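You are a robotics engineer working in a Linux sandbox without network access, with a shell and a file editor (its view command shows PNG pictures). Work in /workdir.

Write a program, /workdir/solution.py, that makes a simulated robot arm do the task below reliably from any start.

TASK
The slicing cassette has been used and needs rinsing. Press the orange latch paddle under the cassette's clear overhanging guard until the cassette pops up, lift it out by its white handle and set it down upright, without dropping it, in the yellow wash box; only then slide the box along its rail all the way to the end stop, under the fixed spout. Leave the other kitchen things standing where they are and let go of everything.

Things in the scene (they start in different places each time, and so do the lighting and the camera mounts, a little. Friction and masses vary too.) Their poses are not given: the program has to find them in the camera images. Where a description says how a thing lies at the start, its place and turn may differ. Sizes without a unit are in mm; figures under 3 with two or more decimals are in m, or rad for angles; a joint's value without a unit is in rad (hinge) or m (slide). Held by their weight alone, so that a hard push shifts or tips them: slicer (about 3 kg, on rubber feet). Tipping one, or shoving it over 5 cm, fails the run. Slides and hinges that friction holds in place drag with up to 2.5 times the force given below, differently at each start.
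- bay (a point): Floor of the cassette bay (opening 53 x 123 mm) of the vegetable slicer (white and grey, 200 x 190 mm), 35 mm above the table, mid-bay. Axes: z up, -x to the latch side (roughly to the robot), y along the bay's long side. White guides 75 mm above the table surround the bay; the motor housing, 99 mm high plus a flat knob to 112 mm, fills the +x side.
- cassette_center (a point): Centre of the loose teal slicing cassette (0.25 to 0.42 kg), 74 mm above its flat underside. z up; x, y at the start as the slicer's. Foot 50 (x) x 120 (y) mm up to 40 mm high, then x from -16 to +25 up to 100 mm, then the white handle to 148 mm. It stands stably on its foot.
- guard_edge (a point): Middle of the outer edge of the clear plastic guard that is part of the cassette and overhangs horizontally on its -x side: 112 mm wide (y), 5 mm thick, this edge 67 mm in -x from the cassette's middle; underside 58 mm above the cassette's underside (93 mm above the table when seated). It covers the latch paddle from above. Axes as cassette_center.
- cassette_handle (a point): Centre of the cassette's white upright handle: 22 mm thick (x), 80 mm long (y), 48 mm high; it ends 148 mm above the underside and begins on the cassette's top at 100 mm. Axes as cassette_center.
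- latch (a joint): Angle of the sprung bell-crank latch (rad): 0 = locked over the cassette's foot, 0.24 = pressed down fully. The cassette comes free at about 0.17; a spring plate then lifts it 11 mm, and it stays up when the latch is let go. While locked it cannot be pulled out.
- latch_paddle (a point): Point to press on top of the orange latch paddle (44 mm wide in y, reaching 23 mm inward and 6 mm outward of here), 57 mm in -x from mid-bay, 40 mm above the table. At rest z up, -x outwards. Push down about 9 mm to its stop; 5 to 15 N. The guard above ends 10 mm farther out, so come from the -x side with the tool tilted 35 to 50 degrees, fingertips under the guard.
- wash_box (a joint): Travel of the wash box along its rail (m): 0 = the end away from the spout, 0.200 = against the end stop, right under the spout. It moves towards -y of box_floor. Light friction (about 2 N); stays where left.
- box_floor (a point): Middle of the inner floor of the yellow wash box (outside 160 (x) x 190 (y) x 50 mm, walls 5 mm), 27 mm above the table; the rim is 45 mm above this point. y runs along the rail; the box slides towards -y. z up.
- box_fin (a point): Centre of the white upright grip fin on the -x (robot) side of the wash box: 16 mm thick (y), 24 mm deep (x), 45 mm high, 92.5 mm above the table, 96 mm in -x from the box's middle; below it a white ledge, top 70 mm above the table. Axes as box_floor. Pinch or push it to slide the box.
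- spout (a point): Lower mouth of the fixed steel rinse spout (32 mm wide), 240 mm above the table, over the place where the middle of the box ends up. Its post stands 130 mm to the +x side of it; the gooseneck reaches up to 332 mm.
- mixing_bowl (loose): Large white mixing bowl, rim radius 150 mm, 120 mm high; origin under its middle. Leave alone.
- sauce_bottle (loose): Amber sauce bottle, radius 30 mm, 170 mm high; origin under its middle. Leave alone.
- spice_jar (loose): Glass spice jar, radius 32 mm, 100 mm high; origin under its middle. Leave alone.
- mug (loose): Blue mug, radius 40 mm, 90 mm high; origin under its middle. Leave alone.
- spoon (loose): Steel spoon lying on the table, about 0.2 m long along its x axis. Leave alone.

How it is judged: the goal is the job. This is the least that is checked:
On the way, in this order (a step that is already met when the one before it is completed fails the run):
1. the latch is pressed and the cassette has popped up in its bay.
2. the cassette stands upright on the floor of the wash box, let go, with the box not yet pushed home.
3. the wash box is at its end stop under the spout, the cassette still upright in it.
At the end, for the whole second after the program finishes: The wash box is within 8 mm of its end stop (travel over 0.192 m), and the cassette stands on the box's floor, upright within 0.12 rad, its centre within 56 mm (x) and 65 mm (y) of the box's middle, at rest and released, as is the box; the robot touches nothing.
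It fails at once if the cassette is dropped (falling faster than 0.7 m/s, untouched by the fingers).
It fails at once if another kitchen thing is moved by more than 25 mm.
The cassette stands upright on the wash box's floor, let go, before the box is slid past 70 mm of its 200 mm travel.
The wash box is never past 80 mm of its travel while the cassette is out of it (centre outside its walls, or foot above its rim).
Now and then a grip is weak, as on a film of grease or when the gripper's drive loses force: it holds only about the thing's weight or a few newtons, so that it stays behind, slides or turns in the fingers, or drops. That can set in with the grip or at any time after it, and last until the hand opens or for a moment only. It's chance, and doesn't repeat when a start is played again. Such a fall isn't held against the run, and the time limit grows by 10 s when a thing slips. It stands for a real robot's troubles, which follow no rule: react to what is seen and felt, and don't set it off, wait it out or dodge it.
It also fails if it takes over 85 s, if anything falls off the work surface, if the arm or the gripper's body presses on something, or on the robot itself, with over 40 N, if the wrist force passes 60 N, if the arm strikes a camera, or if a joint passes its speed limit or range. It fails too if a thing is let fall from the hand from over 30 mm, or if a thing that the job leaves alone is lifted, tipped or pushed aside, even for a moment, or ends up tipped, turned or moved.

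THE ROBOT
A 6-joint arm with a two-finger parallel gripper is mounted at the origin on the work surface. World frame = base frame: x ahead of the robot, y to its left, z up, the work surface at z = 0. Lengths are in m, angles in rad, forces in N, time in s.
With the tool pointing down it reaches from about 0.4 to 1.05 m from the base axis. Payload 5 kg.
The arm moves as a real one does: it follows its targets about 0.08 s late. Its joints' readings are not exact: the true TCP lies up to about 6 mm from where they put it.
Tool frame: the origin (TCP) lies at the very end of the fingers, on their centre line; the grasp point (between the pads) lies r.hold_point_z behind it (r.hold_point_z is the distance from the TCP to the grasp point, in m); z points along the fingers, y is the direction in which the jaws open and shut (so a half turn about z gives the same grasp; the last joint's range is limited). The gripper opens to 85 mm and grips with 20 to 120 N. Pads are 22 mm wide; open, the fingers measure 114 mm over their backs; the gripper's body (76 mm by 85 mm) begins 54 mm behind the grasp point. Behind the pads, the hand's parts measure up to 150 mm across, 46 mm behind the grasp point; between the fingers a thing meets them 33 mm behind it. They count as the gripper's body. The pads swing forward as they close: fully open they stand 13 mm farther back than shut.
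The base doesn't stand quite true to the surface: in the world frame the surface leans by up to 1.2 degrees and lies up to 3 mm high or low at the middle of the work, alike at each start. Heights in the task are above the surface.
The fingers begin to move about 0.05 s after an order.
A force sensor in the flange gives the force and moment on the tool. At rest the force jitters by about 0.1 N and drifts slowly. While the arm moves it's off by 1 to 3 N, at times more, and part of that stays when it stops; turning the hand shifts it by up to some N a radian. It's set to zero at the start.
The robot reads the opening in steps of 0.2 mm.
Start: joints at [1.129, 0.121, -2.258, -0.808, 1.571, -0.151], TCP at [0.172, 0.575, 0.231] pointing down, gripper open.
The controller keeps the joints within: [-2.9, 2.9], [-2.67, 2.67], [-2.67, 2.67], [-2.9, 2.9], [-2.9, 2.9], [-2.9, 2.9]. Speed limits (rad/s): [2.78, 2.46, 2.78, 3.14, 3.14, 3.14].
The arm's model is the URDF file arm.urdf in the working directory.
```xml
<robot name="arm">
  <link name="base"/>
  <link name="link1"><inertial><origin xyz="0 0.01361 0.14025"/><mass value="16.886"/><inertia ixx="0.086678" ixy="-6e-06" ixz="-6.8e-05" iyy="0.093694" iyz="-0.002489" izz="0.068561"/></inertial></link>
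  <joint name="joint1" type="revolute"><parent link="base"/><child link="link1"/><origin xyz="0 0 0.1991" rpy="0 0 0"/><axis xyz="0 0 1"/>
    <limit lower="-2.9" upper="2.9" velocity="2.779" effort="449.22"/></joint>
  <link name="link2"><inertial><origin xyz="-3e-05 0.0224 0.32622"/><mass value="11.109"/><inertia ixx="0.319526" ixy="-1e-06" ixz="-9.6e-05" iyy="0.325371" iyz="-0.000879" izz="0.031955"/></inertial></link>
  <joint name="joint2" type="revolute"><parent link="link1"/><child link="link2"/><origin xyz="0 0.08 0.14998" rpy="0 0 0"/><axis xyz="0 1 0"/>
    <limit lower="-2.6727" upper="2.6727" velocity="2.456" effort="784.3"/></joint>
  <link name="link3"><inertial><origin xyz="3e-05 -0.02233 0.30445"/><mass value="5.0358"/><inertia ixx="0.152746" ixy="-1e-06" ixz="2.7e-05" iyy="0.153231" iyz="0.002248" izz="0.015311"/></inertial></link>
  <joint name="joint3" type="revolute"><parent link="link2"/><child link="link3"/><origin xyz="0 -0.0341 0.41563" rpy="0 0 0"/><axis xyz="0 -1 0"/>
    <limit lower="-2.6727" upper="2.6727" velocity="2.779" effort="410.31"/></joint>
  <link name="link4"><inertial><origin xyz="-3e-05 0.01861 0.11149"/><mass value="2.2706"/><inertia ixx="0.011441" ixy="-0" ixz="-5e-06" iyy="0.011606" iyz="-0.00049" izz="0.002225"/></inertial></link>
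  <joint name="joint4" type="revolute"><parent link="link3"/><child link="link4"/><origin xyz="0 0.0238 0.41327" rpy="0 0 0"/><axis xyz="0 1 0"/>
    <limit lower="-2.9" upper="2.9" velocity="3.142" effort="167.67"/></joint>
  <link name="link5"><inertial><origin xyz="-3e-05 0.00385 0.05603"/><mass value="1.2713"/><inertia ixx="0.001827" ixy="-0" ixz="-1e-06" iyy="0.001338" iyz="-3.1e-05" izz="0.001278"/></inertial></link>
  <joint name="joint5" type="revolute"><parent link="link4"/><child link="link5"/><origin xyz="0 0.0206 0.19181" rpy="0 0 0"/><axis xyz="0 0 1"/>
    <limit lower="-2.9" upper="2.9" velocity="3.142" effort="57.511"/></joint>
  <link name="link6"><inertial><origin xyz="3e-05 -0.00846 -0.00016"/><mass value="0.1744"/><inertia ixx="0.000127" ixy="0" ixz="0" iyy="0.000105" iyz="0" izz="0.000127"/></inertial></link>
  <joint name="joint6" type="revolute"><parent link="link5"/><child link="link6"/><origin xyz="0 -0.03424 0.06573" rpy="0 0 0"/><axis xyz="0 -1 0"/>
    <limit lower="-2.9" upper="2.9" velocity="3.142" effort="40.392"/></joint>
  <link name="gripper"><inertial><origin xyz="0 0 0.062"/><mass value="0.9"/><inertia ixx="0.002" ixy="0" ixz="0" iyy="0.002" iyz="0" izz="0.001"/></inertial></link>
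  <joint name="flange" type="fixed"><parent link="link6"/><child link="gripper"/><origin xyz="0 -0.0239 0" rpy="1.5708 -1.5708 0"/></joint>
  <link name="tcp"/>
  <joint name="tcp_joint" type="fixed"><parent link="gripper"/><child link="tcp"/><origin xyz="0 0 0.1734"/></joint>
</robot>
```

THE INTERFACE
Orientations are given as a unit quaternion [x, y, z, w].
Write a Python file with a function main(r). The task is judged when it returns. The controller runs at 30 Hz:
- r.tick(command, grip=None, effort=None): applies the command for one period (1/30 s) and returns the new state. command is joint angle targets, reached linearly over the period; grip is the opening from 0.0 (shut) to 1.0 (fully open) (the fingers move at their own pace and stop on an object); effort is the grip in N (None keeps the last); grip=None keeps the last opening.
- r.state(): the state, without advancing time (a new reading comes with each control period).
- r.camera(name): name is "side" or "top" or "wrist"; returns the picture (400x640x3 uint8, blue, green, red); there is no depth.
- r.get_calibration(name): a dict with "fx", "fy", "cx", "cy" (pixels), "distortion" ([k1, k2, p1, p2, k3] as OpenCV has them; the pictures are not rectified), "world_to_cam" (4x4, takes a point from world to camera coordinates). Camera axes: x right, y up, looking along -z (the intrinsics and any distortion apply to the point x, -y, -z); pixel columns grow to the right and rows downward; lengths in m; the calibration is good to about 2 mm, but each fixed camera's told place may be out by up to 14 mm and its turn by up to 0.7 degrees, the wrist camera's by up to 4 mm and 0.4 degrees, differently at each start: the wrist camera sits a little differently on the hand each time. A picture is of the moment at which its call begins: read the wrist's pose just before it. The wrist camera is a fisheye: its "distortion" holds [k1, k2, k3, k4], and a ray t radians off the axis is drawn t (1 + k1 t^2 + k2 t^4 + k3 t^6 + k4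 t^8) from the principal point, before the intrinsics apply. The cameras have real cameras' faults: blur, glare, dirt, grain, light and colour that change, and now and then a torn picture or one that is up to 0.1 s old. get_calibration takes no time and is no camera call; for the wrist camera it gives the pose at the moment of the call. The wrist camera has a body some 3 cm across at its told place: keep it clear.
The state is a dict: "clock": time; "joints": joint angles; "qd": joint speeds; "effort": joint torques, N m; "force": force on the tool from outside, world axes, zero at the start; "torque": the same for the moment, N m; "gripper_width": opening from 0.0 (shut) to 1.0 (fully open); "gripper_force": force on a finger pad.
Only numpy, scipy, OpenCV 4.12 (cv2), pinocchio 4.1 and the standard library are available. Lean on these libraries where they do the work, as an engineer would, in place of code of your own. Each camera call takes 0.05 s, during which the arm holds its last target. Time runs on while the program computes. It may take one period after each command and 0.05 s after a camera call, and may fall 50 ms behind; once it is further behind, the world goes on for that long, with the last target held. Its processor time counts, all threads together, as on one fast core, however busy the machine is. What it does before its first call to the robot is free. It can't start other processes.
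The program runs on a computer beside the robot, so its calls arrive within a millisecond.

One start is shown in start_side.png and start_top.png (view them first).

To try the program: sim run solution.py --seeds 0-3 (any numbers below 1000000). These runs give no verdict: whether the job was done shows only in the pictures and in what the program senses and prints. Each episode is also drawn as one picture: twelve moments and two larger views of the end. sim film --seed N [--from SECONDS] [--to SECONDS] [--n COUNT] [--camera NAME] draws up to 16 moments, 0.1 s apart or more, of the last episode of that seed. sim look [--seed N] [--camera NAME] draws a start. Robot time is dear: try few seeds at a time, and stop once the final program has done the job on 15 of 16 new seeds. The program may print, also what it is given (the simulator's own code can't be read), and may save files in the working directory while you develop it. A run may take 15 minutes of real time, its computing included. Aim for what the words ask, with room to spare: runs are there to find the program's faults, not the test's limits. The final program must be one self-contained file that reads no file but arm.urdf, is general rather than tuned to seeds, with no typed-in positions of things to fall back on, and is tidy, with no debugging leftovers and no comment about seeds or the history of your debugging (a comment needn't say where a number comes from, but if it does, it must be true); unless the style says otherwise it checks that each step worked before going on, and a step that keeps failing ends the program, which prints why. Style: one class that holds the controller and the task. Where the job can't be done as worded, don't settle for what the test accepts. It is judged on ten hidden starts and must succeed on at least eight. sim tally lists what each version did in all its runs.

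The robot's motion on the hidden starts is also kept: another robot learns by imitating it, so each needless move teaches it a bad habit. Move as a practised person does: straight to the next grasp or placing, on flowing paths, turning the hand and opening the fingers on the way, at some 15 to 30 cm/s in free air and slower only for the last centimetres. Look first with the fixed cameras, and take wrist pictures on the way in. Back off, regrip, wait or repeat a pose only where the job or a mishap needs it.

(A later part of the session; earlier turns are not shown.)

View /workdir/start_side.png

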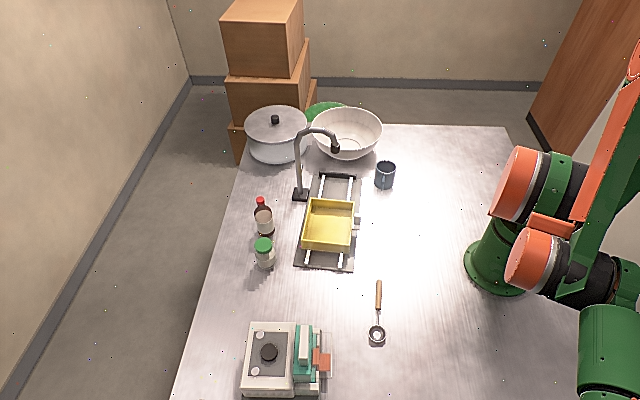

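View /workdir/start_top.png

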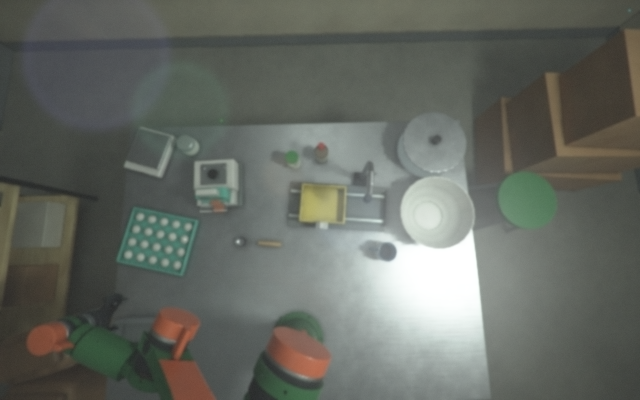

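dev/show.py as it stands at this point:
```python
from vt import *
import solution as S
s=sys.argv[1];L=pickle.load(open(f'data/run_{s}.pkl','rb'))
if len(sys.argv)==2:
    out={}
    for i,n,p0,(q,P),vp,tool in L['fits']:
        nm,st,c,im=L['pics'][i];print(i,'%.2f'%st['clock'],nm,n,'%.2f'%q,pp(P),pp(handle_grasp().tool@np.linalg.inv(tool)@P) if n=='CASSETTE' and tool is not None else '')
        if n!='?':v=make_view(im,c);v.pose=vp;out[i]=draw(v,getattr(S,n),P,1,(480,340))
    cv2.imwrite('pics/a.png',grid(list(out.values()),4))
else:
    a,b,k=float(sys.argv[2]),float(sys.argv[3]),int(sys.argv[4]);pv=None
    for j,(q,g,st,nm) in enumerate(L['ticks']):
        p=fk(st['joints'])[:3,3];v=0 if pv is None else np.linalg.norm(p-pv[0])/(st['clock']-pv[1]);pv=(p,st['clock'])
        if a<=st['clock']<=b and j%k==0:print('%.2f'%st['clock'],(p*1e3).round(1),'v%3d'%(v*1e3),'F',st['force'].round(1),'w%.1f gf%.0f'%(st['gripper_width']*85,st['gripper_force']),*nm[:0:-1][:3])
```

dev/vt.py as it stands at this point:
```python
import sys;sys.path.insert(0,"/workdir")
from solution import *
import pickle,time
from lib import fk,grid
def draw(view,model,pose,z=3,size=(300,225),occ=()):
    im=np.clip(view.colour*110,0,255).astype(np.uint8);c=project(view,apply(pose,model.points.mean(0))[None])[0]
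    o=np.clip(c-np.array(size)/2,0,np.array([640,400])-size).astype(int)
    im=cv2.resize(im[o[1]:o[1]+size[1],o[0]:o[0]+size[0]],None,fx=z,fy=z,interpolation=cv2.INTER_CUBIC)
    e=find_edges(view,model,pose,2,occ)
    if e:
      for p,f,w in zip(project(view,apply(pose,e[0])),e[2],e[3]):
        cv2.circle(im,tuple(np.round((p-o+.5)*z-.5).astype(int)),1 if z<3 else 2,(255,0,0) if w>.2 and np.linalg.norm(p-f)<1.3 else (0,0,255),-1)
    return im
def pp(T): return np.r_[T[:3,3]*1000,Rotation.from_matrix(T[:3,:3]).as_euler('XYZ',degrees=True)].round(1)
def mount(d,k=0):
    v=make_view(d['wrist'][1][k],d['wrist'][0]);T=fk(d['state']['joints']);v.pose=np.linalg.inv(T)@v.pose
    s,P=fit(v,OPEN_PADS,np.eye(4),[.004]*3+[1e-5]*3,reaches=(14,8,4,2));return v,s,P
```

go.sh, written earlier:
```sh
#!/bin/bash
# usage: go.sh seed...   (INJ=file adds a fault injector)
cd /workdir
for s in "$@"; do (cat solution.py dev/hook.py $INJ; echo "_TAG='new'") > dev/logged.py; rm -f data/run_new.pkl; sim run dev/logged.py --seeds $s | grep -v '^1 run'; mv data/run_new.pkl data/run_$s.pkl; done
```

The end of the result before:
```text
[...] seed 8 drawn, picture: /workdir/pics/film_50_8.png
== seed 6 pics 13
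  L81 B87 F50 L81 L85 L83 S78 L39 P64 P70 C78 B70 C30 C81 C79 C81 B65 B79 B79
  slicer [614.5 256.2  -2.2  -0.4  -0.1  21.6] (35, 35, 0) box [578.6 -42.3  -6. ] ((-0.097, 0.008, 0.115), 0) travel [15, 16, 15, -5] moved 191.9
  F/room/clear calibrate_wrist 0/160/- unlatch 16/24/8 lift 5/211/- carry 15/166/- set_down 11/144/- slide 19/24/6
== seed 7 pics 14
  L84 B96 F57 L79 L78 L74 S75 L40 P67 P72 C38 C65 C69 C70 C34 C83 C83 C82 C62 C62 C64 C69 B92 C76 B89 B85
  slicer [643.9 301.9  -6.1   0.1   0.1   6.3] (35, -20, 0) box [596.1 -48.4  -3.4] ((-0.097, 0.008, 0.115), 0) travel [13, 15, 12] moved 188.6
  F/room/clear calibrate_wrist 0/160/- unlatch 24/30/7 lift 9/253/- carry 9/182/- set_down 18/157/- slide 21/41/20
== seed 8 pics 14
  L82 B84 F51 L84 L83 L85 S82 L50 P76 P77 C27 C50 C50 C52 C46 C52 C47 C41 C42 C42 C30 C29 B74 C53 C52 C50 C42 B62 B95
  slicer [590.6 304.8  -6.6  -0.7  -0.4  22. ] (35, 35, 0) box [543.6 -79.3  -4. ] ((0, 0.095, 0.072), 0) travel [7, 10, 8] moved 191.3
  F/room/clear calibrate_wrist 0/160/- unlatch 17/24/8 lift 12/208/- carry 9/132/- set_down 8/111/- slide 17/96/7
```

```bash
cd /workdir; cp data/run_8.pkl data/weak_8.pkl; python3 dev/show.py 8 | sed -n 10,30p;  python3 dev/show.py 8 6.4 11 3
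```

View /workdir/pics/a.png

```text
6 5.80 wrist SLICER_POPPED 0.77 [590.6 306.1  -6.3  -0.6   0.1  21.5] 
7 7.15 wrist CASSETTE 0.28 [590.5 306.4  55.9  -0.6   0.2  21.4] [ 0.1 -0.1 -0.  -0.  -0.  -0. ]
7 7.15 wrist CASSETTE 0.51 [590.7 306.1  42.1  -0.8   0.1  21.4] [  0.2  -0.3 -13.8  -0.2   0.   -0. ]
7 7.15 wrist CASSETTE 0.50 [590.7 306.2  42.6  -0.8   0.1  21.4] [  0.3  -0.2 -13.3  -0.2   0.   -0. ]
7 7.15 wrist CASSETTE 0.53 [590.7 306.3  42.7  -0.8   0.1  21.4] [  0.3  -0.2 -13.2  -0.3   0.   -0. ]
8 7.63 wrist CASSETTE 0.46 [591.4 306.9  58.6  -0.8  -0.   21.4] [  0.5  -0.2 -13.2  -0.3   0.   -0.1]
8 7.63 wrist CASSETTE 0.52 [591.6 306.4  58.8  -1.1  -0.1  21.4] [  0.5  -0.7 -13.   -0.5   0.   -0.1]
8 7.63 wrist CASSETTE 0.47 [591.6 306.8  57.4  -0.8  -0.   21.4] [  0.6  -0.3 -14.4  -0.2   0.   -0.1]
8 7.63 wrist CASSETTE 0.42 [591.4 307.1  42.8  -0.6   0.1  21.4] [  0.6   0.1 -28.9  -0.1   0.   -0. ]
9 10.02 wrist CASSETTE 0.43 [589.6 306.3  53.6  -0.6   0.2  21.4] [ 0.2 -0.  -0.  -0.   0.  -0.1]
9 10.02 wrist CASSETTE 0.43 [589.9 305.7  53.5  -1.    0.1  21.4] [ 0.3 -0.7 -0.2 -0.4  0.  -0.1]
9 10.02 wrist CASSETTE 0.30 [589.6 306.1  39.   -0.6   0.3  21.4] [  0.3  -0.  -14.6   0.    0.   -0. ]
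9 10.02 wrist CASSETTE 0.29 [589.7 306.3  38.7  -0.6   0.3  21.4] [  0.4   0.1 -14.9   0.    0.   -0. ]
10 11.67 wrist BOX 0.74 [543.7 -81.   -6.   -0.1   0.   -3.5] 
11 12.08 wrist CASSETTE 0.53 [566.8 -83.2  79.2  -0.2  -0.4  -3.7] [ 0.2  0.  -0.  -0.   0.  -0. ]
11 12.08 wrist CASSETTE 0.52 [566.8 -83.2  78.5  -0.2  -0.3  -3.7] [ 0.2 -0.  -0.7 -0.   0.  -0.1]
11 12.08 wrist CASSETTE 0.50 [566.7 -83.2  78.4  -0.2  -0.3  -3.7] [ 0.1 -0.  -0.8 -0.   0.  -0.1]
11 12.08 wrist CASSETTE 0.43 [566.7 -83.2  78.4  -0.2  -0.3  -3.7] [ 0.   0.  -0.8 -0.   0.  -0.1]
12 13.83 wrist BOX 0.62 [543.6 -79.3  -5.   -0.1   0.   -4. ] 
13 18.25 wrist BOX 0.96 [ 529.6 -270.    -4.6   -0.1    0.    -4.3] 
6.48 [591.2 307.5 150.1] v 29 F [ 5.  -1.4  0.2] w35.3 gf0 transfer:1049 lift:892 take_handle:885
6.58 [590.9 307.4 148.5] v  6 F [ 6.4 -0.1  1.7] w21.4 gf45 transfer:1049 lift:892 take_handle:885
6.68 [591.  307.4 148.6] v  0 F [ 5.8 -0.2  0.6] w21.4 gf45 transfer:1049 lift:892 take_handle:885
6.78 [591.  307.4 148.6] v  0 F [ 5.1 -0.4  1.2] w21.4 gf45 transfer:1049 lift:897 move:684
6.88 [591.  307.4 148.9] v  6 F [ 5.5 -0.5 -3.8] w21.4 gf44 transfer:1049 lift:897 move:684
6.98 [590.8 307.4 151.2] v 34 F [ 6.8 -0.  -3. ] w21.6 gf31 transfer:1049 lift:897 move:684
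7.08 [590.8 307.5 157.5] v 77 F [ 7.   0.1 -2.9] w21.6 gf25 transfer:1049 lift:897 move:684
7.23 [590.9 307.8 174.3] v124 F [ 3.6 -1.2 -5.9] w21.2 gf47 transfer:1049 lift:904 coast:692
7.33 [591.9 308.4 182.1] v 34 F [ 2.2 -1.9 -5.2] w21.2 gf47 transfer:1049 lift:904 coast:692
7.43 [591.4 308.2 182. ] v  7 F [ 5.9 -0.8 -2.5] w21.2 gf47 transfer:1049 lift:904 coast:692
7.53 [591.4 308.2 181.1] v 11 F [ 7.2  0.1 -2.1] w21.2 gf47 transfer:1049 lift:904 coast:692
7.63 [591.1 308.1 179.8] v 13 F [ 8.   1.  -3.2] w21.2 gf47 transfer:1049 lift:905 has_slipped:821
7.78 [590.8 308.  178.9] v  5 F [ 8.1  1.  -2.7] w21.2 gf47 transfer:1049 lift:906 lower:957
7.88 [590.8 308.  177.9] v 11 F [ 8.1  0.4 -3.1] w21.2 gf47 transfer:1049 lift:906 lower:957
7.98 [591.7 308.4 176.4] v 21 F [ 6.  -0.2 -1.7] w21.2 gf47 transfer:1049 lift:906 lower:957
8.08 [591.5 308.2 172.7] v 43 F [ 6.9 -0.4 -2.2] w21.2 gf47 transfer:1049 lift:906 lower:957
8.18 [590.9 307.6 168.4] v 42 F [ 7.4 -0.  -3.1] w21.2 gf47 transfer:1049 lift:906 lower:957
8.28 [590.5 307.2 165.1] v 25 F [ 8.2  1.1 -3.7] w21.2 gf47 transfer:1049 lift:906 lower:957
8.38 [590.6 307.2 164. ] v  6 F [ 8.3  0.7 -3.3] w21.2 gf47 transfer:1049 lift:906 lower:957
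8.48 [590.9 307.3 163.8] v  3 F [ 7.9  0.9 -2.8] w21.2 gf47 transfer:1049 lift:906 lower:957
8.58 [591.  307.4 163.4] v  6 F [ 7.8  0.4 -2.7] w21.2 gf47 transfer:1049 lift:906 lower:957
8.68 [590.9 307.4 162.3] v 12 F [ 8.4  0.9 -2.7] w21.2 gf47 transfer:1049 lift:906 lower:957
8.78 [590.9 307.4 161.1] v  9 F [7.2 1.5 2.3] w21.2 gf48 transfer:1049 lift:908 release:722
8.88 [590.8 307.4 160.6] v  2 F [ 4.9 -0.1  0.4] w31.9 gf0 transfer:1049 lift:908 release:722
8.98 [590.6 307.3 160.5] v  1 F [ 4.8 -0.   0.4] w45.4 gf0 transfer:1049 lift:892 take_handle:882
9.08 [590.5 307.3 160. ] v 10 F [ 4.8 -0.3  0.8] w46.0 gf0 transfer:1049 lift:892 take_handle:882
9.18 [590.9 307.4 158.1] v 24 F [ 4.4 -0.9  0.4] w46.0 gf0 transfer:1049 lift:892 take_handle:882
9.28 [591.6 307.3 154.6] v 41 F [4.3 0.3 0.7] w46.0 gf0 transfer:1049 lift:892 take_handle:882
9.38 [591.4 307.2 150. ] v 46 F [ 5.1 -0.5  0.7] w40.2 gf0 transfer:1049 lift:892 take_handle:885
9.48 [590.5 307.2 146.4] v 30 F [5.1 0.4 0. ] w25.3 gf1 transfer:1049 lift:892 take_handle:885
9.58 [590.4 307.3 146. ] v  4 F [7.2 0.6 0.2] w21.4 gf42 transfer:1049 lift:892 take_handle:885
9.68 [590.6 307.5 146.9] v 12 F [ 7.8  0.8 -4.1] w21.4 gf42 transfer:1049 lift:897 move:684
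9.78 [591.1 307.7 149. ] v 25 F [ 7.3  0.1 -4.1] w21.4 gf42 transfer:1049 lift:897 move:684
9.88 [590.7 307.6 152.4] v 40 F [ 8.6  1.  -5.2] w21.4 gf42 transfer:1049 lift:897 move:684
9.98 [589.9 307.4 158.6] v 76 F [ 8.2 -0.1 -5.7] w21.4 gf42 transfer:1049 lift:897 move:684
10.13 [590.8 307.9 176.2] v140 F [ 8.   1.1 -4.6] w21.4 gf42 transfer:1049 carry:925 move:684
10.23 [590.8 307.8 190.2] v146 F [ 5.2 -0.6 -4.3] w21.4 gf41 transfer:1049 carry:925 move:684
10.33 [590.4 304.5 205.9] v165 F [ 4.7  0.5 -4.5] w21.4 gf41 transfer:1049 carry:925 move:684
10.43 [590.6 293.6 220.9] v201 F [ 4.7  1.1 -3.1] w21.4 gf41 transfer:1049 carry:925 move:684
10.53 [590.3 273.2 232. ] v250 F [ 4.5  0.8 -3.6] w21.4 gf41 transfer:1049 carry:925 move:684
10.63 [588.7 246.2 237.7] v286 F [ 4.6  0.1 -2.2] w21.4 gf41 transfer:1049 carry:925 move:684
10.73 [586.  217.1 239.1] v292 F [ 4.1 -0.6 -3.2] w21.4 gf41 transfer:1049 carry:925 move:684
10.83 [584.  188.3 239. ] v286 F [ 2.9 -1.1 -3.5] w21.4 gf41 transfer:1049 carry:925 move:684
10.93 [582.2 160.2 238.5] v281 F [ 1.2 -0.2 -4.4] w21.4 gf41 transfer:1049 carry:925 move:684
```

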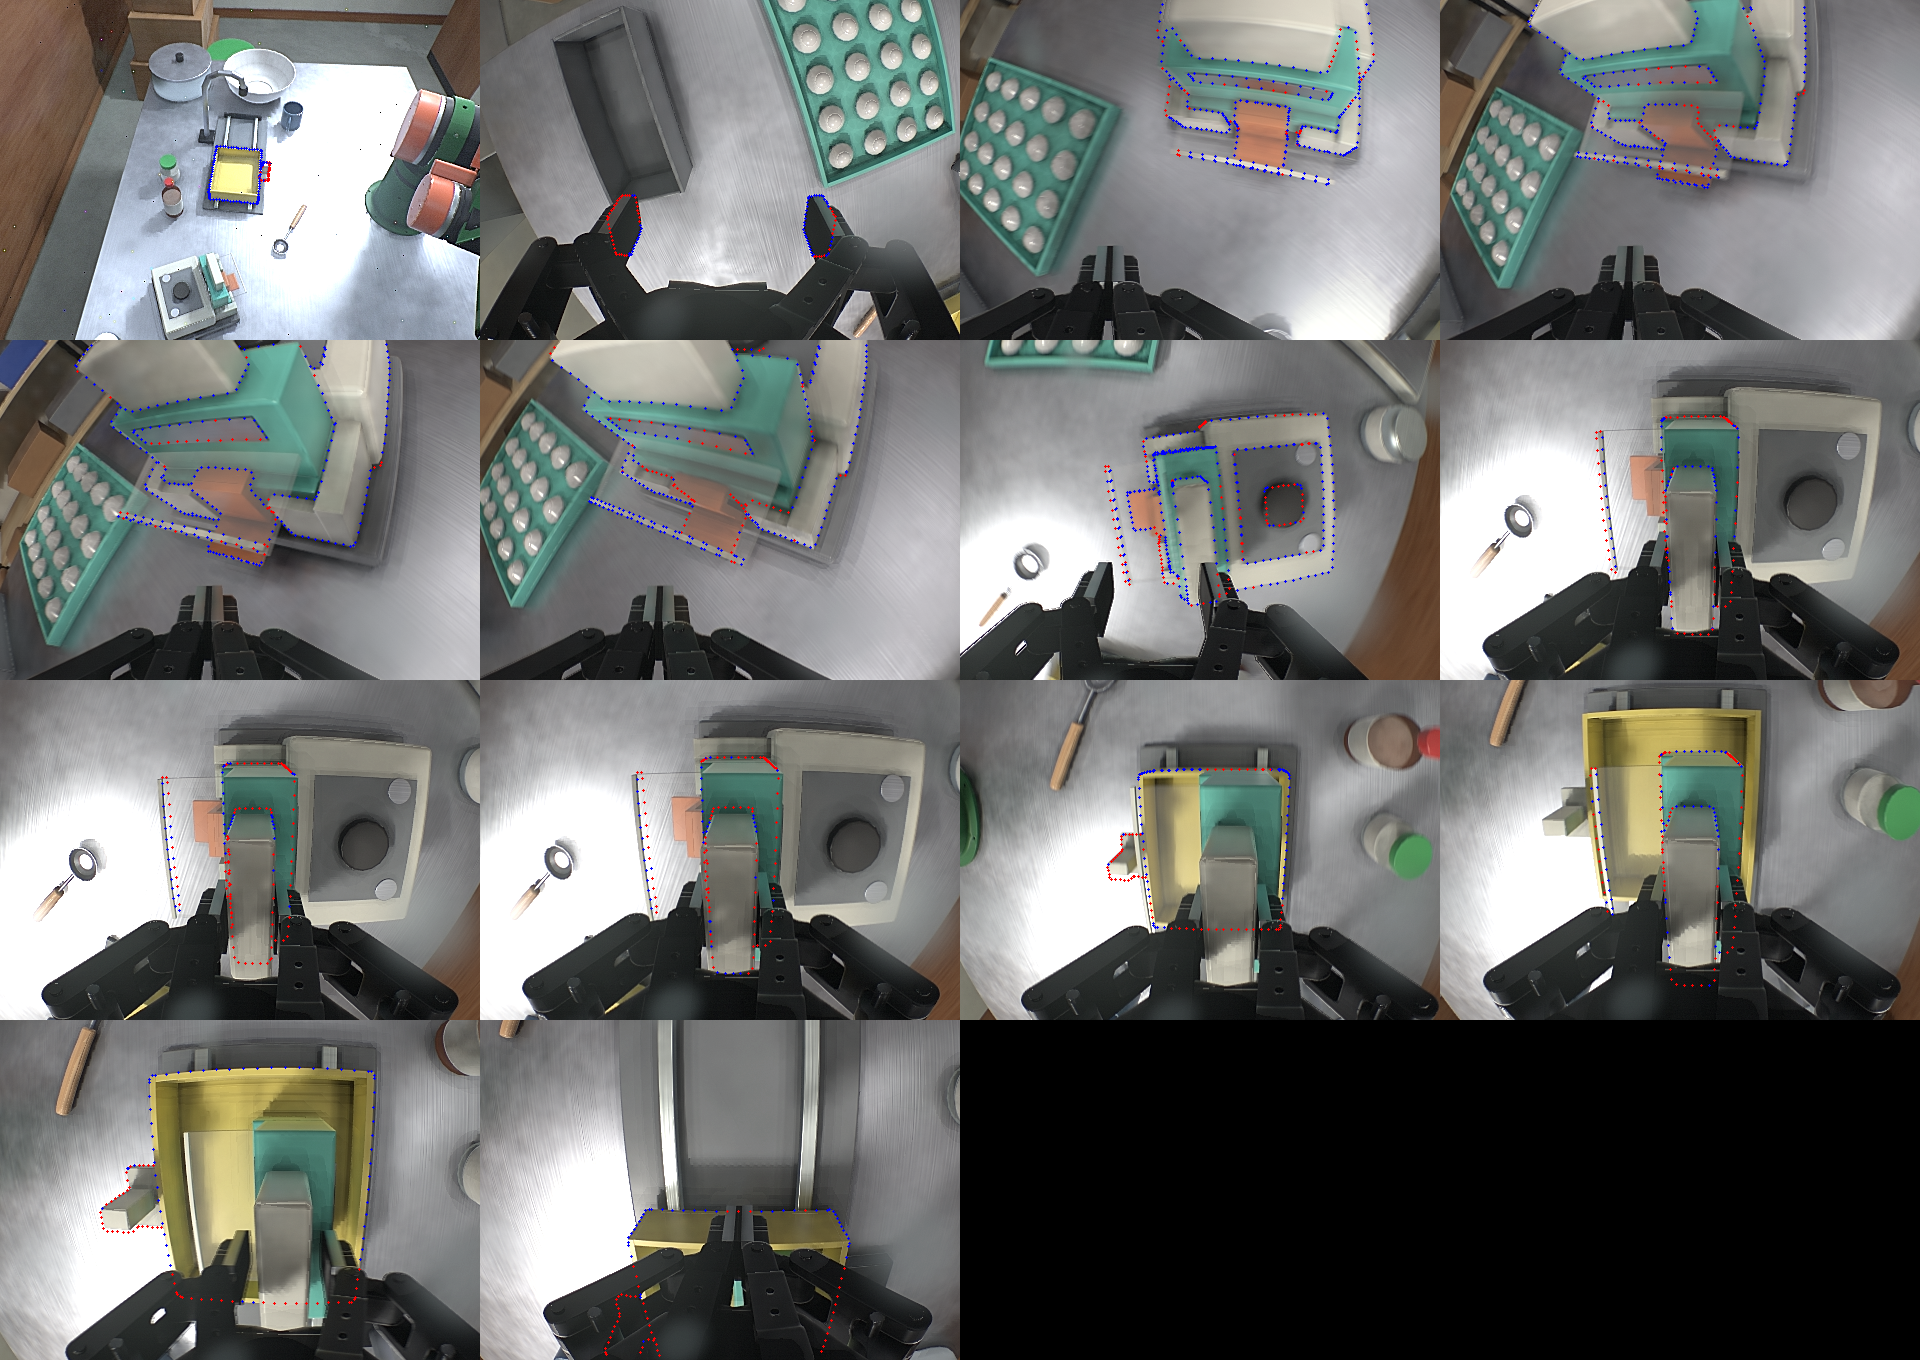

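```bash
cd /workdir; cat > dev/t11.py <<'E'
from vt import *
V=[]
for s in (8,11,101,102,124,134,140,149,7,2,4):
    L=pickle.load(open(f'data/run_{s}.pkl','rb'));seen=set()
    for i,n,p0,o,vp,tool in L['fits']:
        if n=='CASSETTE' and i not in seen:
            seen.add(i);nm,st,c,im=L['pics'][i]
            if (s,i) in((8,7),(7,7)) or np.abs(handle_grasp().tool@np.linalg.inv(tool)@p0-np.eye(4)).max()>1e-4:continue
            v=make_view(im,c);v.pose=vp;V.append((v,p0,[(hand_outline(.0215),tool)]))
print(len(V))
for hx,hy,hz in((10.5,39.5,101.5),(11,39.5,101.5),(10.5,39,103),(10,39,102)):
  P=list(CASSETTE_PARTS);P[2]=(WHITE,-hx,hx,-hy,hy,hz,147.5);m=make_model(P)
  for sp in (FIRM,(.001,.001,.001,.005,.005,.008),(.002,.002,.001,.01,.01,.02)):
    a=np.array([[fit(v,m,shifted(p,(0,0,dz)),sp,h,(5,3,2))[0] for dz in(0,.012,.025)] for v,p,h in V]);d=a[:,0]-a[:,1]
    print(hx,hy,hz,sp[0],a.mean(0).round(2),'min true %.2f max wrong %.2f'%(a[:,0].min(),a[:,1:].max()),'gap',np.sort(d)[:3].round(2))
E
python3 dev/t11.py
```

```text
18
10.5 39.5 101.5 0.0003 [0.66 0.32 0.22] min true 0.38 max wrong 0.46 gap [0.16 0.21 0.25]
10.5 39.5 101.5 0.001 [0.71 0.32 0.23] min true 0.43 max wrong 0.49 gap [0.24 0.28 0.29]
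10.5 39.5 101.5 0.002 [0.73 0.34 0.23] min true 0.50 max wrong 0.47 gap [0.17 0.23 0.3 ]
11 39.5 101.5 0.0003 [0.57 0.26 0.18] min true 0.31 max wrong 0.37 gap [0.14 0.17 0.17]
11 39.5 101.5 0.001 [0.63 0.28 0.2 ] min true 0.40 max wrong 0.43 gap [0.18 0.2  0.24]
11 39.5 101.5 0.002 [0.64 0.32 0.2 ] min true 0.39 max wrong 0.43 gap [0.09 0.19 0.23]
10.5 39 103 0.0003 [0.63 0.31 0.21] min true 0.39 max wrong 0.44 gap [0.18 0.2  0.21]
10.5 39 103 0.001 [0.68 0.31 0.23] min true 0.38 max wrong 0.47 gap [0.19 0.26 0.27]
10.5 39 103 0.002 [0.7  0.34 0.23] min true 0.46 max wrong 0.46 gap [0.13 0.23 0.24]
10 39 102 0.0003 [0.6  0.29 0.21] min true 0.36 max wrong 0.43 gap [0.15 0.19 0.2 ]
10 39 102 0.001 [0.67 0.32 0.22] min true 0.48 max wrong 0.46 gap [0.22 0.23 0.27]
10 39 102 0.002 [0.7  0.36 0.22] min true 0.49 max wrong 0.48 gap [0.16 0.17 0.21]
```

```bash
cd /workdir; sed -i 's/^SLIDING = .*/SLIDING = (.001, .001, .02, .02, .005, .008)/; s/^FIRM = .*/FIRM = (.001, .001, .001, .005, .005, .008)/' solution.py; dev/go.sh $(seq 2000 2007) | grep -v drawn | sed 's/peaks.*: {/{/'; python3 dev/sum.py $(seq 2000 2007) | cut -c1-200
```

```text
seed 2000: ran (16.2 s)
  {'wrist_N': 17.94, 'joint_speed': 0.59}
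  printed:
    Done: the cassette stands in the wash box, under the spout.
seed 2001: ran (16.73 s)
  {'wrist_N': 19.88, 'joint_speed': 0.55}
  printed:
    Done: the cassette stands in the wash box, under the spout.
seed 2002: ran (16.53 s)
  {'wrist_N': 21.91, 'joint_speed': 0.59}
  printed:
    Done: the cassette stands in the wash box, under the spout.
seed 2003: ran (16.43 s)
  {'wrist_N': 22.38, 'joint_speed': 0.6}
  printed:
    Done: the cassette stands in the wash box, under the spout.
seed 2004: ran (16.48 s)
  {'wrist_N': 21.85, 'joint_speed': 0.59}
  printed:
    Done: the cassette stands in the wash box, under the spout.
seed 2005: ran (16.73 s)
  {'wrist_N': 22.75, 'joint_speed': 0.59}
  printed:
    Done: the cassette stands in the wash box, under the spout.
seed 2006: ran (16.13 s)
  {'wrist_N': 29.38, 'joint_speed': 0.59}
  printed:
    Done: the cassette stands in the wash box, under the spout.
seed 2007: ran (15.93 s)
  {'wrist_N': 21.24, 'joint_speed': 0.59}
  printed:
    Done: the cassette stands in the wash box, under the spout.
== seed 2000 pics 12
  L89 B92 F42 L92 L86 L87 S85 L52 P79 P81 C93 B94 C85 B82 B100
  slicer [566.1 334.7  -5.3  -0.3  -0.5  12. ] (35, -20, 0) box [610.9 -38.9   5. ] ((-0.097, 0.008, 0.115), 0) travel [22, 22, 20] moved 180.2
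  F/room/clear calibrate_wrist 0/160/- unlatch 16/30/7 lift 7/199/- carry 7/182/- set_down 21/171/- slide 18/51/5
== seed 2001 pics 12
  L77 B97 F55 L81 L76 L74 S65 L41 P66 P67 C90 B98 C77 B89 B92
  slicer [622.3 300.7  -8.2   0.   -0.5  16.7] (35, -40, 0) box [ 548.8 -199.5    0.9] ((-0.097, 0.008, 0.115), 5) travel [46, 42, 42] moved 158.7
  F/room/clear calibrate_wrist 0/160/- unlatch 18/21/7 lift 6/229/- carry 11/133/- set_down 15/143/- slide 19/25/7
== seed 2002 pics 12
  L89 B100 F61 L82 L81 L74 S56 L39 P66 P73 C87 B90 C85 B87 B100
  slicer [638.8 222.9 -12.8  -0.1  -0.1   3.5] (35, -30, 0) box [ 553.2 -167.1   -7.2] ((-0.097, 0.008, 0.115), 10) travel [7, 6, 4] moved 196.2
  F/room/clear calibrate_wrist 0/160/- unlatch 22/29/4 lift 6/219/- carry 5/155/- set_down 23/138/- slide 18/22/6
== seed 2003 pics 12
  L93 B98 F61 L64 L75 L63 S71 L48 P67 P62 C87 B95 C84 B85 B88
  slicer [613.7 184.6  -6.4  -0.3   0.   28.3] (40, 25, 0) box [603.2 -97.5  -5.8] ((-0.097, 0.008, 0.115), 0) travel [20, 18, 17] moved 184.0
  F/room/clear calibrate_wrist 0/160/- unlatch 24/21/12 lift 6/186/- carry 5/185/- set_down 22/172/- slide 21/52/7
== seed 2004 pics 13
  L85 B92 F51 L89 L70 L65 S67 L40 P61 P83 C92 B69 C62 C64 C62 C57 B58 B56 B100
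  slicer [549.8 213.3  -7.2  -0.1  -0.3  18.5] (35, -55, 0) box [547.7 -71.2   2.4] ((-0.097, 0.008, 0.115), 30) travel [21, 19, 18, 18] moved 181.7
  F/room/clear calibrate_wrist 0/160/- unlatch 25/19/4 lift 7/128/- carry 8/129/- set_down 26/113/- slide 17/30/7
== seed 2005 pics 12
  L75 B71 F51 L74 L76 L77 S70 L37 P51 P75 C69 C71 C69 C65 B77 C81 B76 B96
  slicer [692.  200.3  -5.3   0.   -0.1   3.5] (35, -35, 0) box [540.2 -78.7   2.5] ((-0.097, 0.008, 0.115), 30) travel [1, 1, 0] moved 199.9
  F/room/clear calibrate_wrist 0/160/- unlatch 16/22/7 lift 7/257/- carry 10/125/- set_down 29/106/- slide 15/25/7
== seed 2006 pics 12
  L93 B99 F54 L71 L71 L68 S64 L51 P67 P68 C83 B96 C82 B87 B91
  slicer [640.7 179.1  -6.3  -0.1   0.3  26.2] (35, 10, 0) box [ 621.7 -148.1   -1.2] ((-0.097, 0.008, 0.115), 0) travel [11, 7, 7] moved 193.1
  F/room/clear calibrate_wrist 0/160/- unlatch 32/34/8 lift 6/204/- carry 5/201/- set_down 26/197/- slide 28/76/7
== seed 2007 pics 12
  L83 B75 F54 L84 L91 L85 S78 L41 P65 P71 C71 C76 C75 C74 B75 C81 B79 B100
  slicer [575.6 257.6  -5.8  -0.2  -0.1   8.2] (35, -25, 0) box [539.5 -40.4  -1. ] ((0, 0.095, 0.072), 0) travel [49, 51, 49] moved 151.5
  F/room/clear calibrate_wrist 0/160/- unlatch 21/30/8 lift 6/172/- carry 11/122/- set_down 18/100/- slide 18/84/8
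```

```bash
cd /workdir; sim run solution.py --seeds 2008-2015 | grep -v 'drawn\|printed' | sed 's/peaks.*: {/{/'; python3 - <<'E'
import cv2,glob,numpy as np
o=[]
for s in range(2000,2016):
    im=cv2.imread(glob.glob(f'pics/film_*_{s}.png')[0])
    a=cv2.resize(im[45:225,85:215],None,fx=2,fy=2,interpolation=cv2.INTER_CUBIC);b=cv2.resize(im[495:675,985:1115],None,fx=2,fy=2,interpolation=cv2.INTER_CUBIC);t=np.hstack([a,b]);cv2.putText(t,str(s),(3,18),0,.6,(0,255,255),2);o.append(t)
cv2.imwrite('pics/a.png',np.vstack([np.hstack(o[i:i+4]) for i in range(0,16,4)]))
E
sim film --seed 2004 --from 2.4 --to 6.6 --n 12 --camera wrist
```

View /workdir/pics/a.png

```text
seed 2008: ran (16.43 s)
  {'wrist_N': 24.38, 'joint_speed': 0.6}
    Done: the cassette stands in the wash box, under the spout.
seed 2009: ran (16.35 s)
  {'wrist_N': 24.29, 'joint_speed': 0.59}
    Done: the cassette stands in the wash box, under the spout.
seed 2010: ran (19.23 s)
  {'wrist_N': 27.38, 'joint_speed': 0.6}
    Done: the cassette stands in the wash box, under the spout.
seed 2011: ran (16.15 s)
  {'wrist_N': 21.29, 'joint_speed': 0.59}
    Done: the cassette stands in the wash box, under the spout.
seed 2012: ran (16.3 s)
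  {'wrist_N': 17.84, 'joint_speed': 0.55}
    Done: the cassette stands in the wash box, under the spout.
seed 2013: ran (16.63 s)
  {'wrist_N': 21.24, 'joint_speed': 0.59}
    Done: the cassette stands in the wash box, under the spout.
seed 2014: ran (16.37 s)
  {'wrist_N': 21.33, 'joint_speed': 0.6}
    Done: the cassette stands in the wash box, under the spout.
seed 2015: ran (12.23 s)
  {'wrist_N': 19.03, 'joint_speed': 0.59}
    Stopped: the wrist pictures do not agree on where the next thing is.
8 run
picture: /workdir/pics/part_0_2004.png
```

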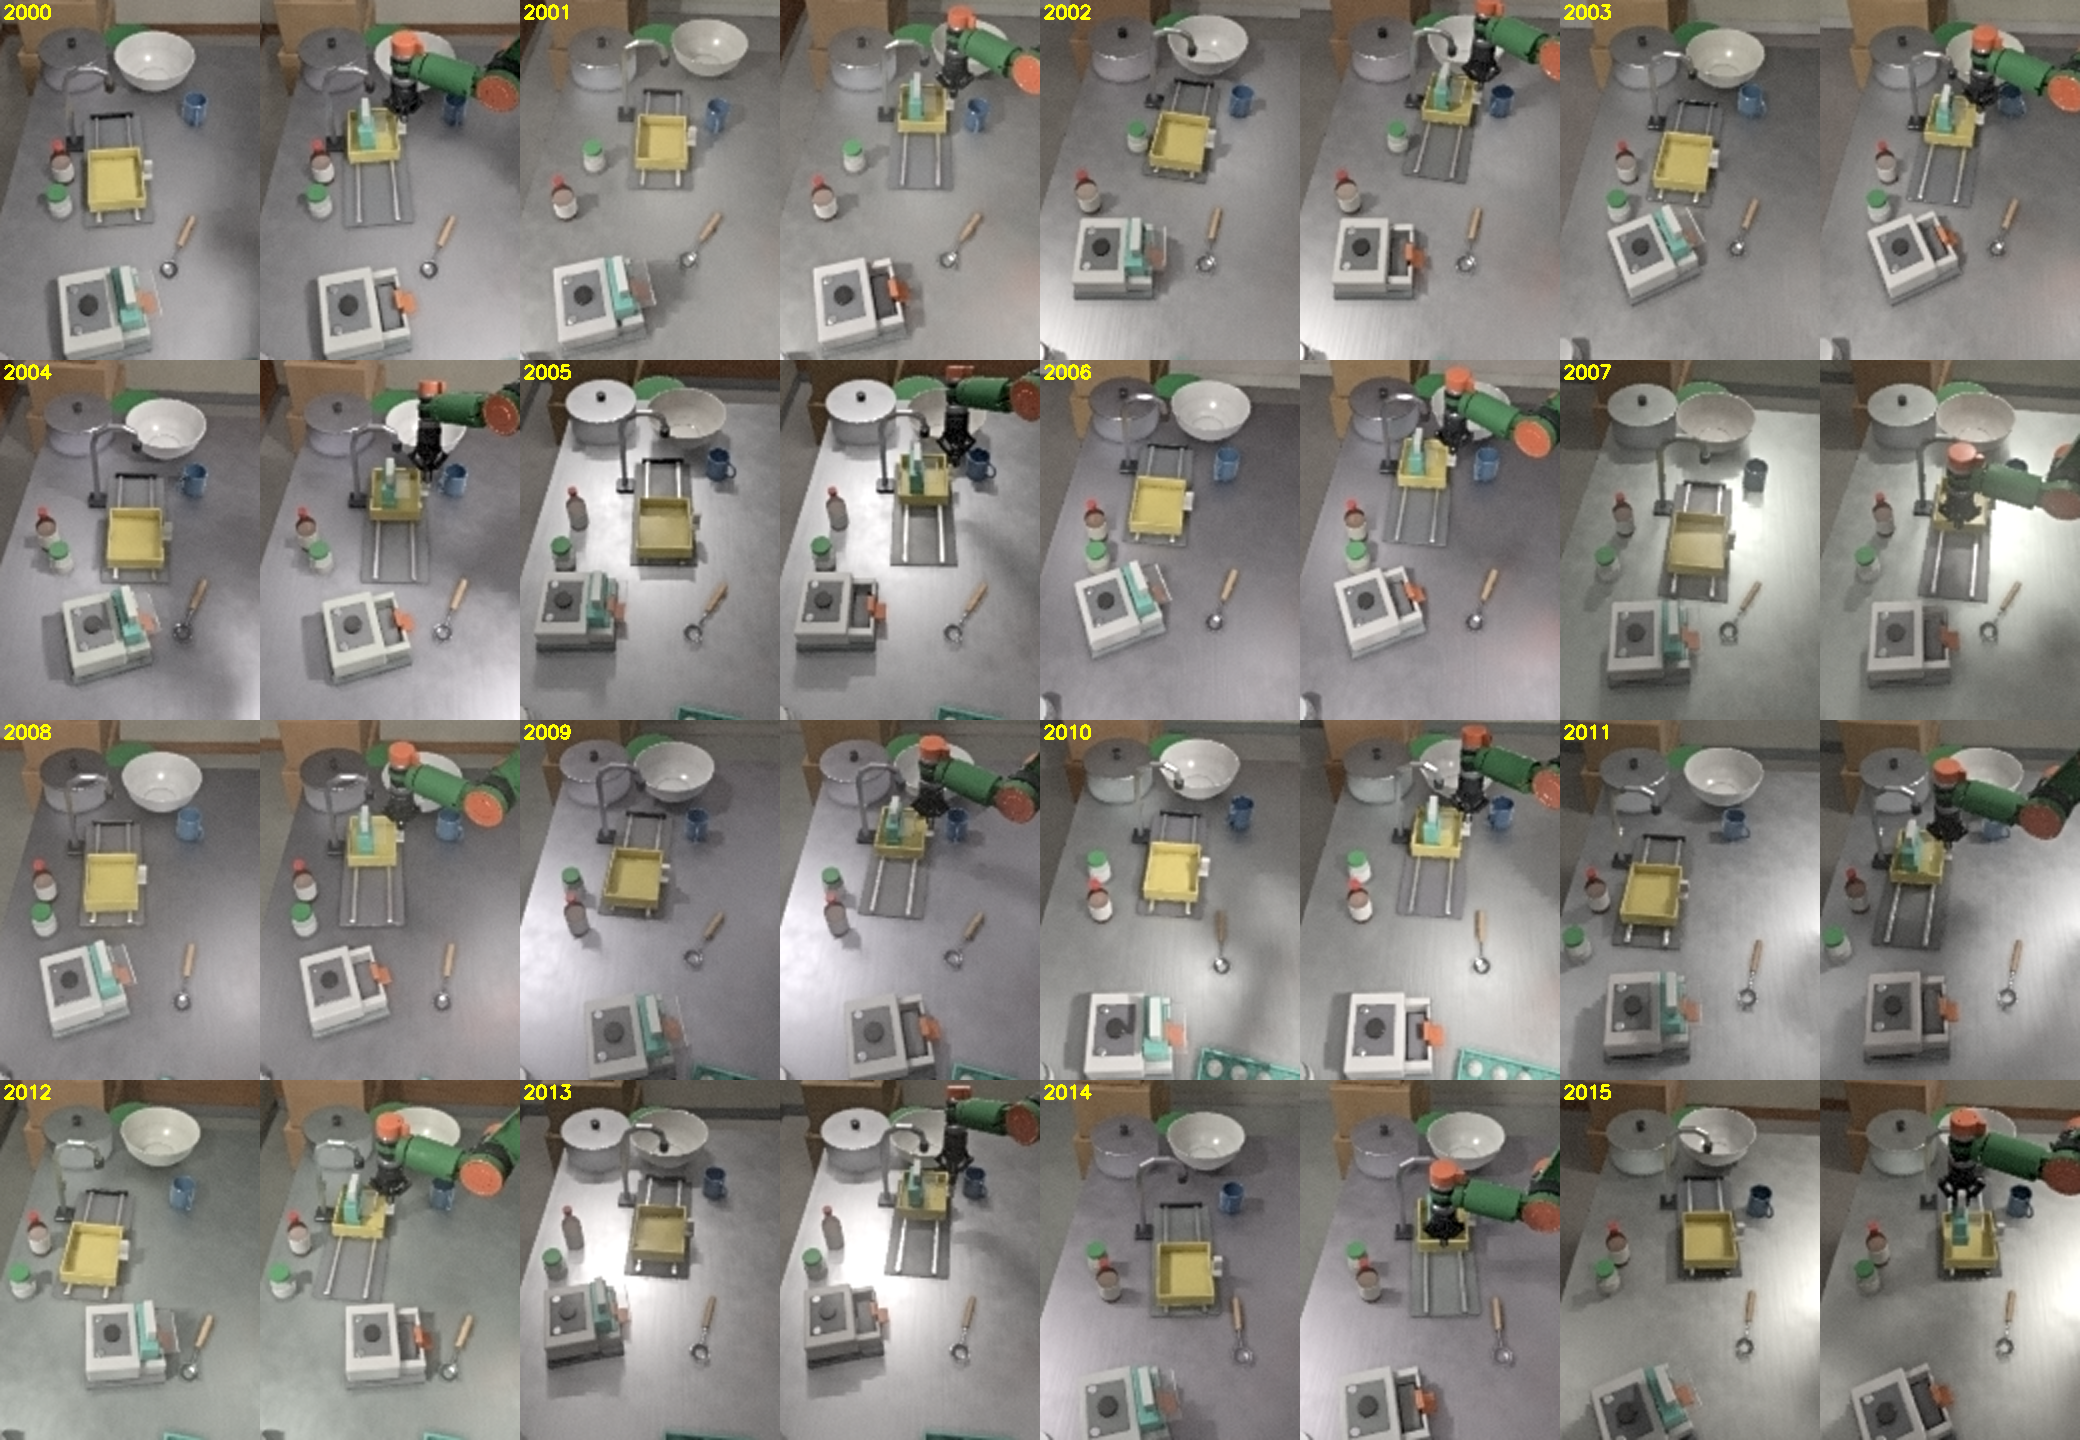

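```bash
cd /workdir; sim film --seed 2010 --from 6.2 --to 10.6 --n 12 --camera wrist; dev/go.sh 2015 | grep -v drawn; python3 dev/show.py 2015 | tail -n +10
```

View /workdir/pics/a.png

View /workdir/pics/part_0_2004.png

```text
picture: /workdir/pics/part_1_2010.png
seed 2015: ran (12.23 s)
  peaks (forces smoothed over 0.04 s; joint_speed as a share of its limit): {'wrist_N': 19.03, 'joint_speed': 0.59}
  printed:
    Stopped: the wrist pictures do not agree on where the next thing is.
6 5.93 wrist SLICER_POPPED 0.79 [610.9 350.1  -6.8  -0.6   0.5  26.6] 
7 7.18 wrist CASSETTE 0.62 [611.5 350.9  53.8  -0.7   0.5  26.6] [ 0.4  0.   0.  -0.   0.  -0. ]
7 7.18 wrist CASSETTE 0.54 [611.8 350.3  54.1  -1.1   0.3  26.6] [ 0.4 -0.6  0.3 -0.5  0.  -0. ]
7 7.18 wrist CASSETTE 0.43 [611.7 350.7  43.5  -0.5   0.6  26.7] [  0.6  -0.2 -10.3   0.2   0.    0. ]
7 7.18 wrist CASSETTE 0.45 [611.8 350.8  42.7  -0.4   0.6  26.7] [  0.8  -0.1 -11.1   0.2   0.    0. ]
8 9.27 wrist BOX 0.59 [ 523.3 -149.3   -3.7    0.     0.     5.2] 
9 9.42 wrist BOX 0.41 [ 536.3 -145.4   -3.5    0.     0.1    4.7] 
10 9.57 wrist BOX 0.09 [ 498.8 -148.7   -4.     0.     0.     3.5] 
11 9.72 wrist BOX 0.39 [ 522.9 -125.3   -3.3    0.     0.1    3.8] 
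12 9.87 wrist BOX 0.41 [ 522.8 -125.1   -3.3    0.     0.1    3.9] 
13 10.02 wrist BOX 0.16 [ 486.1 -149.7   -3.5    0.     0.     3. ] 
14 10.17 wrist BOX 0.13 [ 486.7 -149.5   -3.5    0.     0.1    3.1] 
15 10.32 wrist BOX 0.10 [ 486.6 -149.4   -2.9    0.     0.1    3.2]
```

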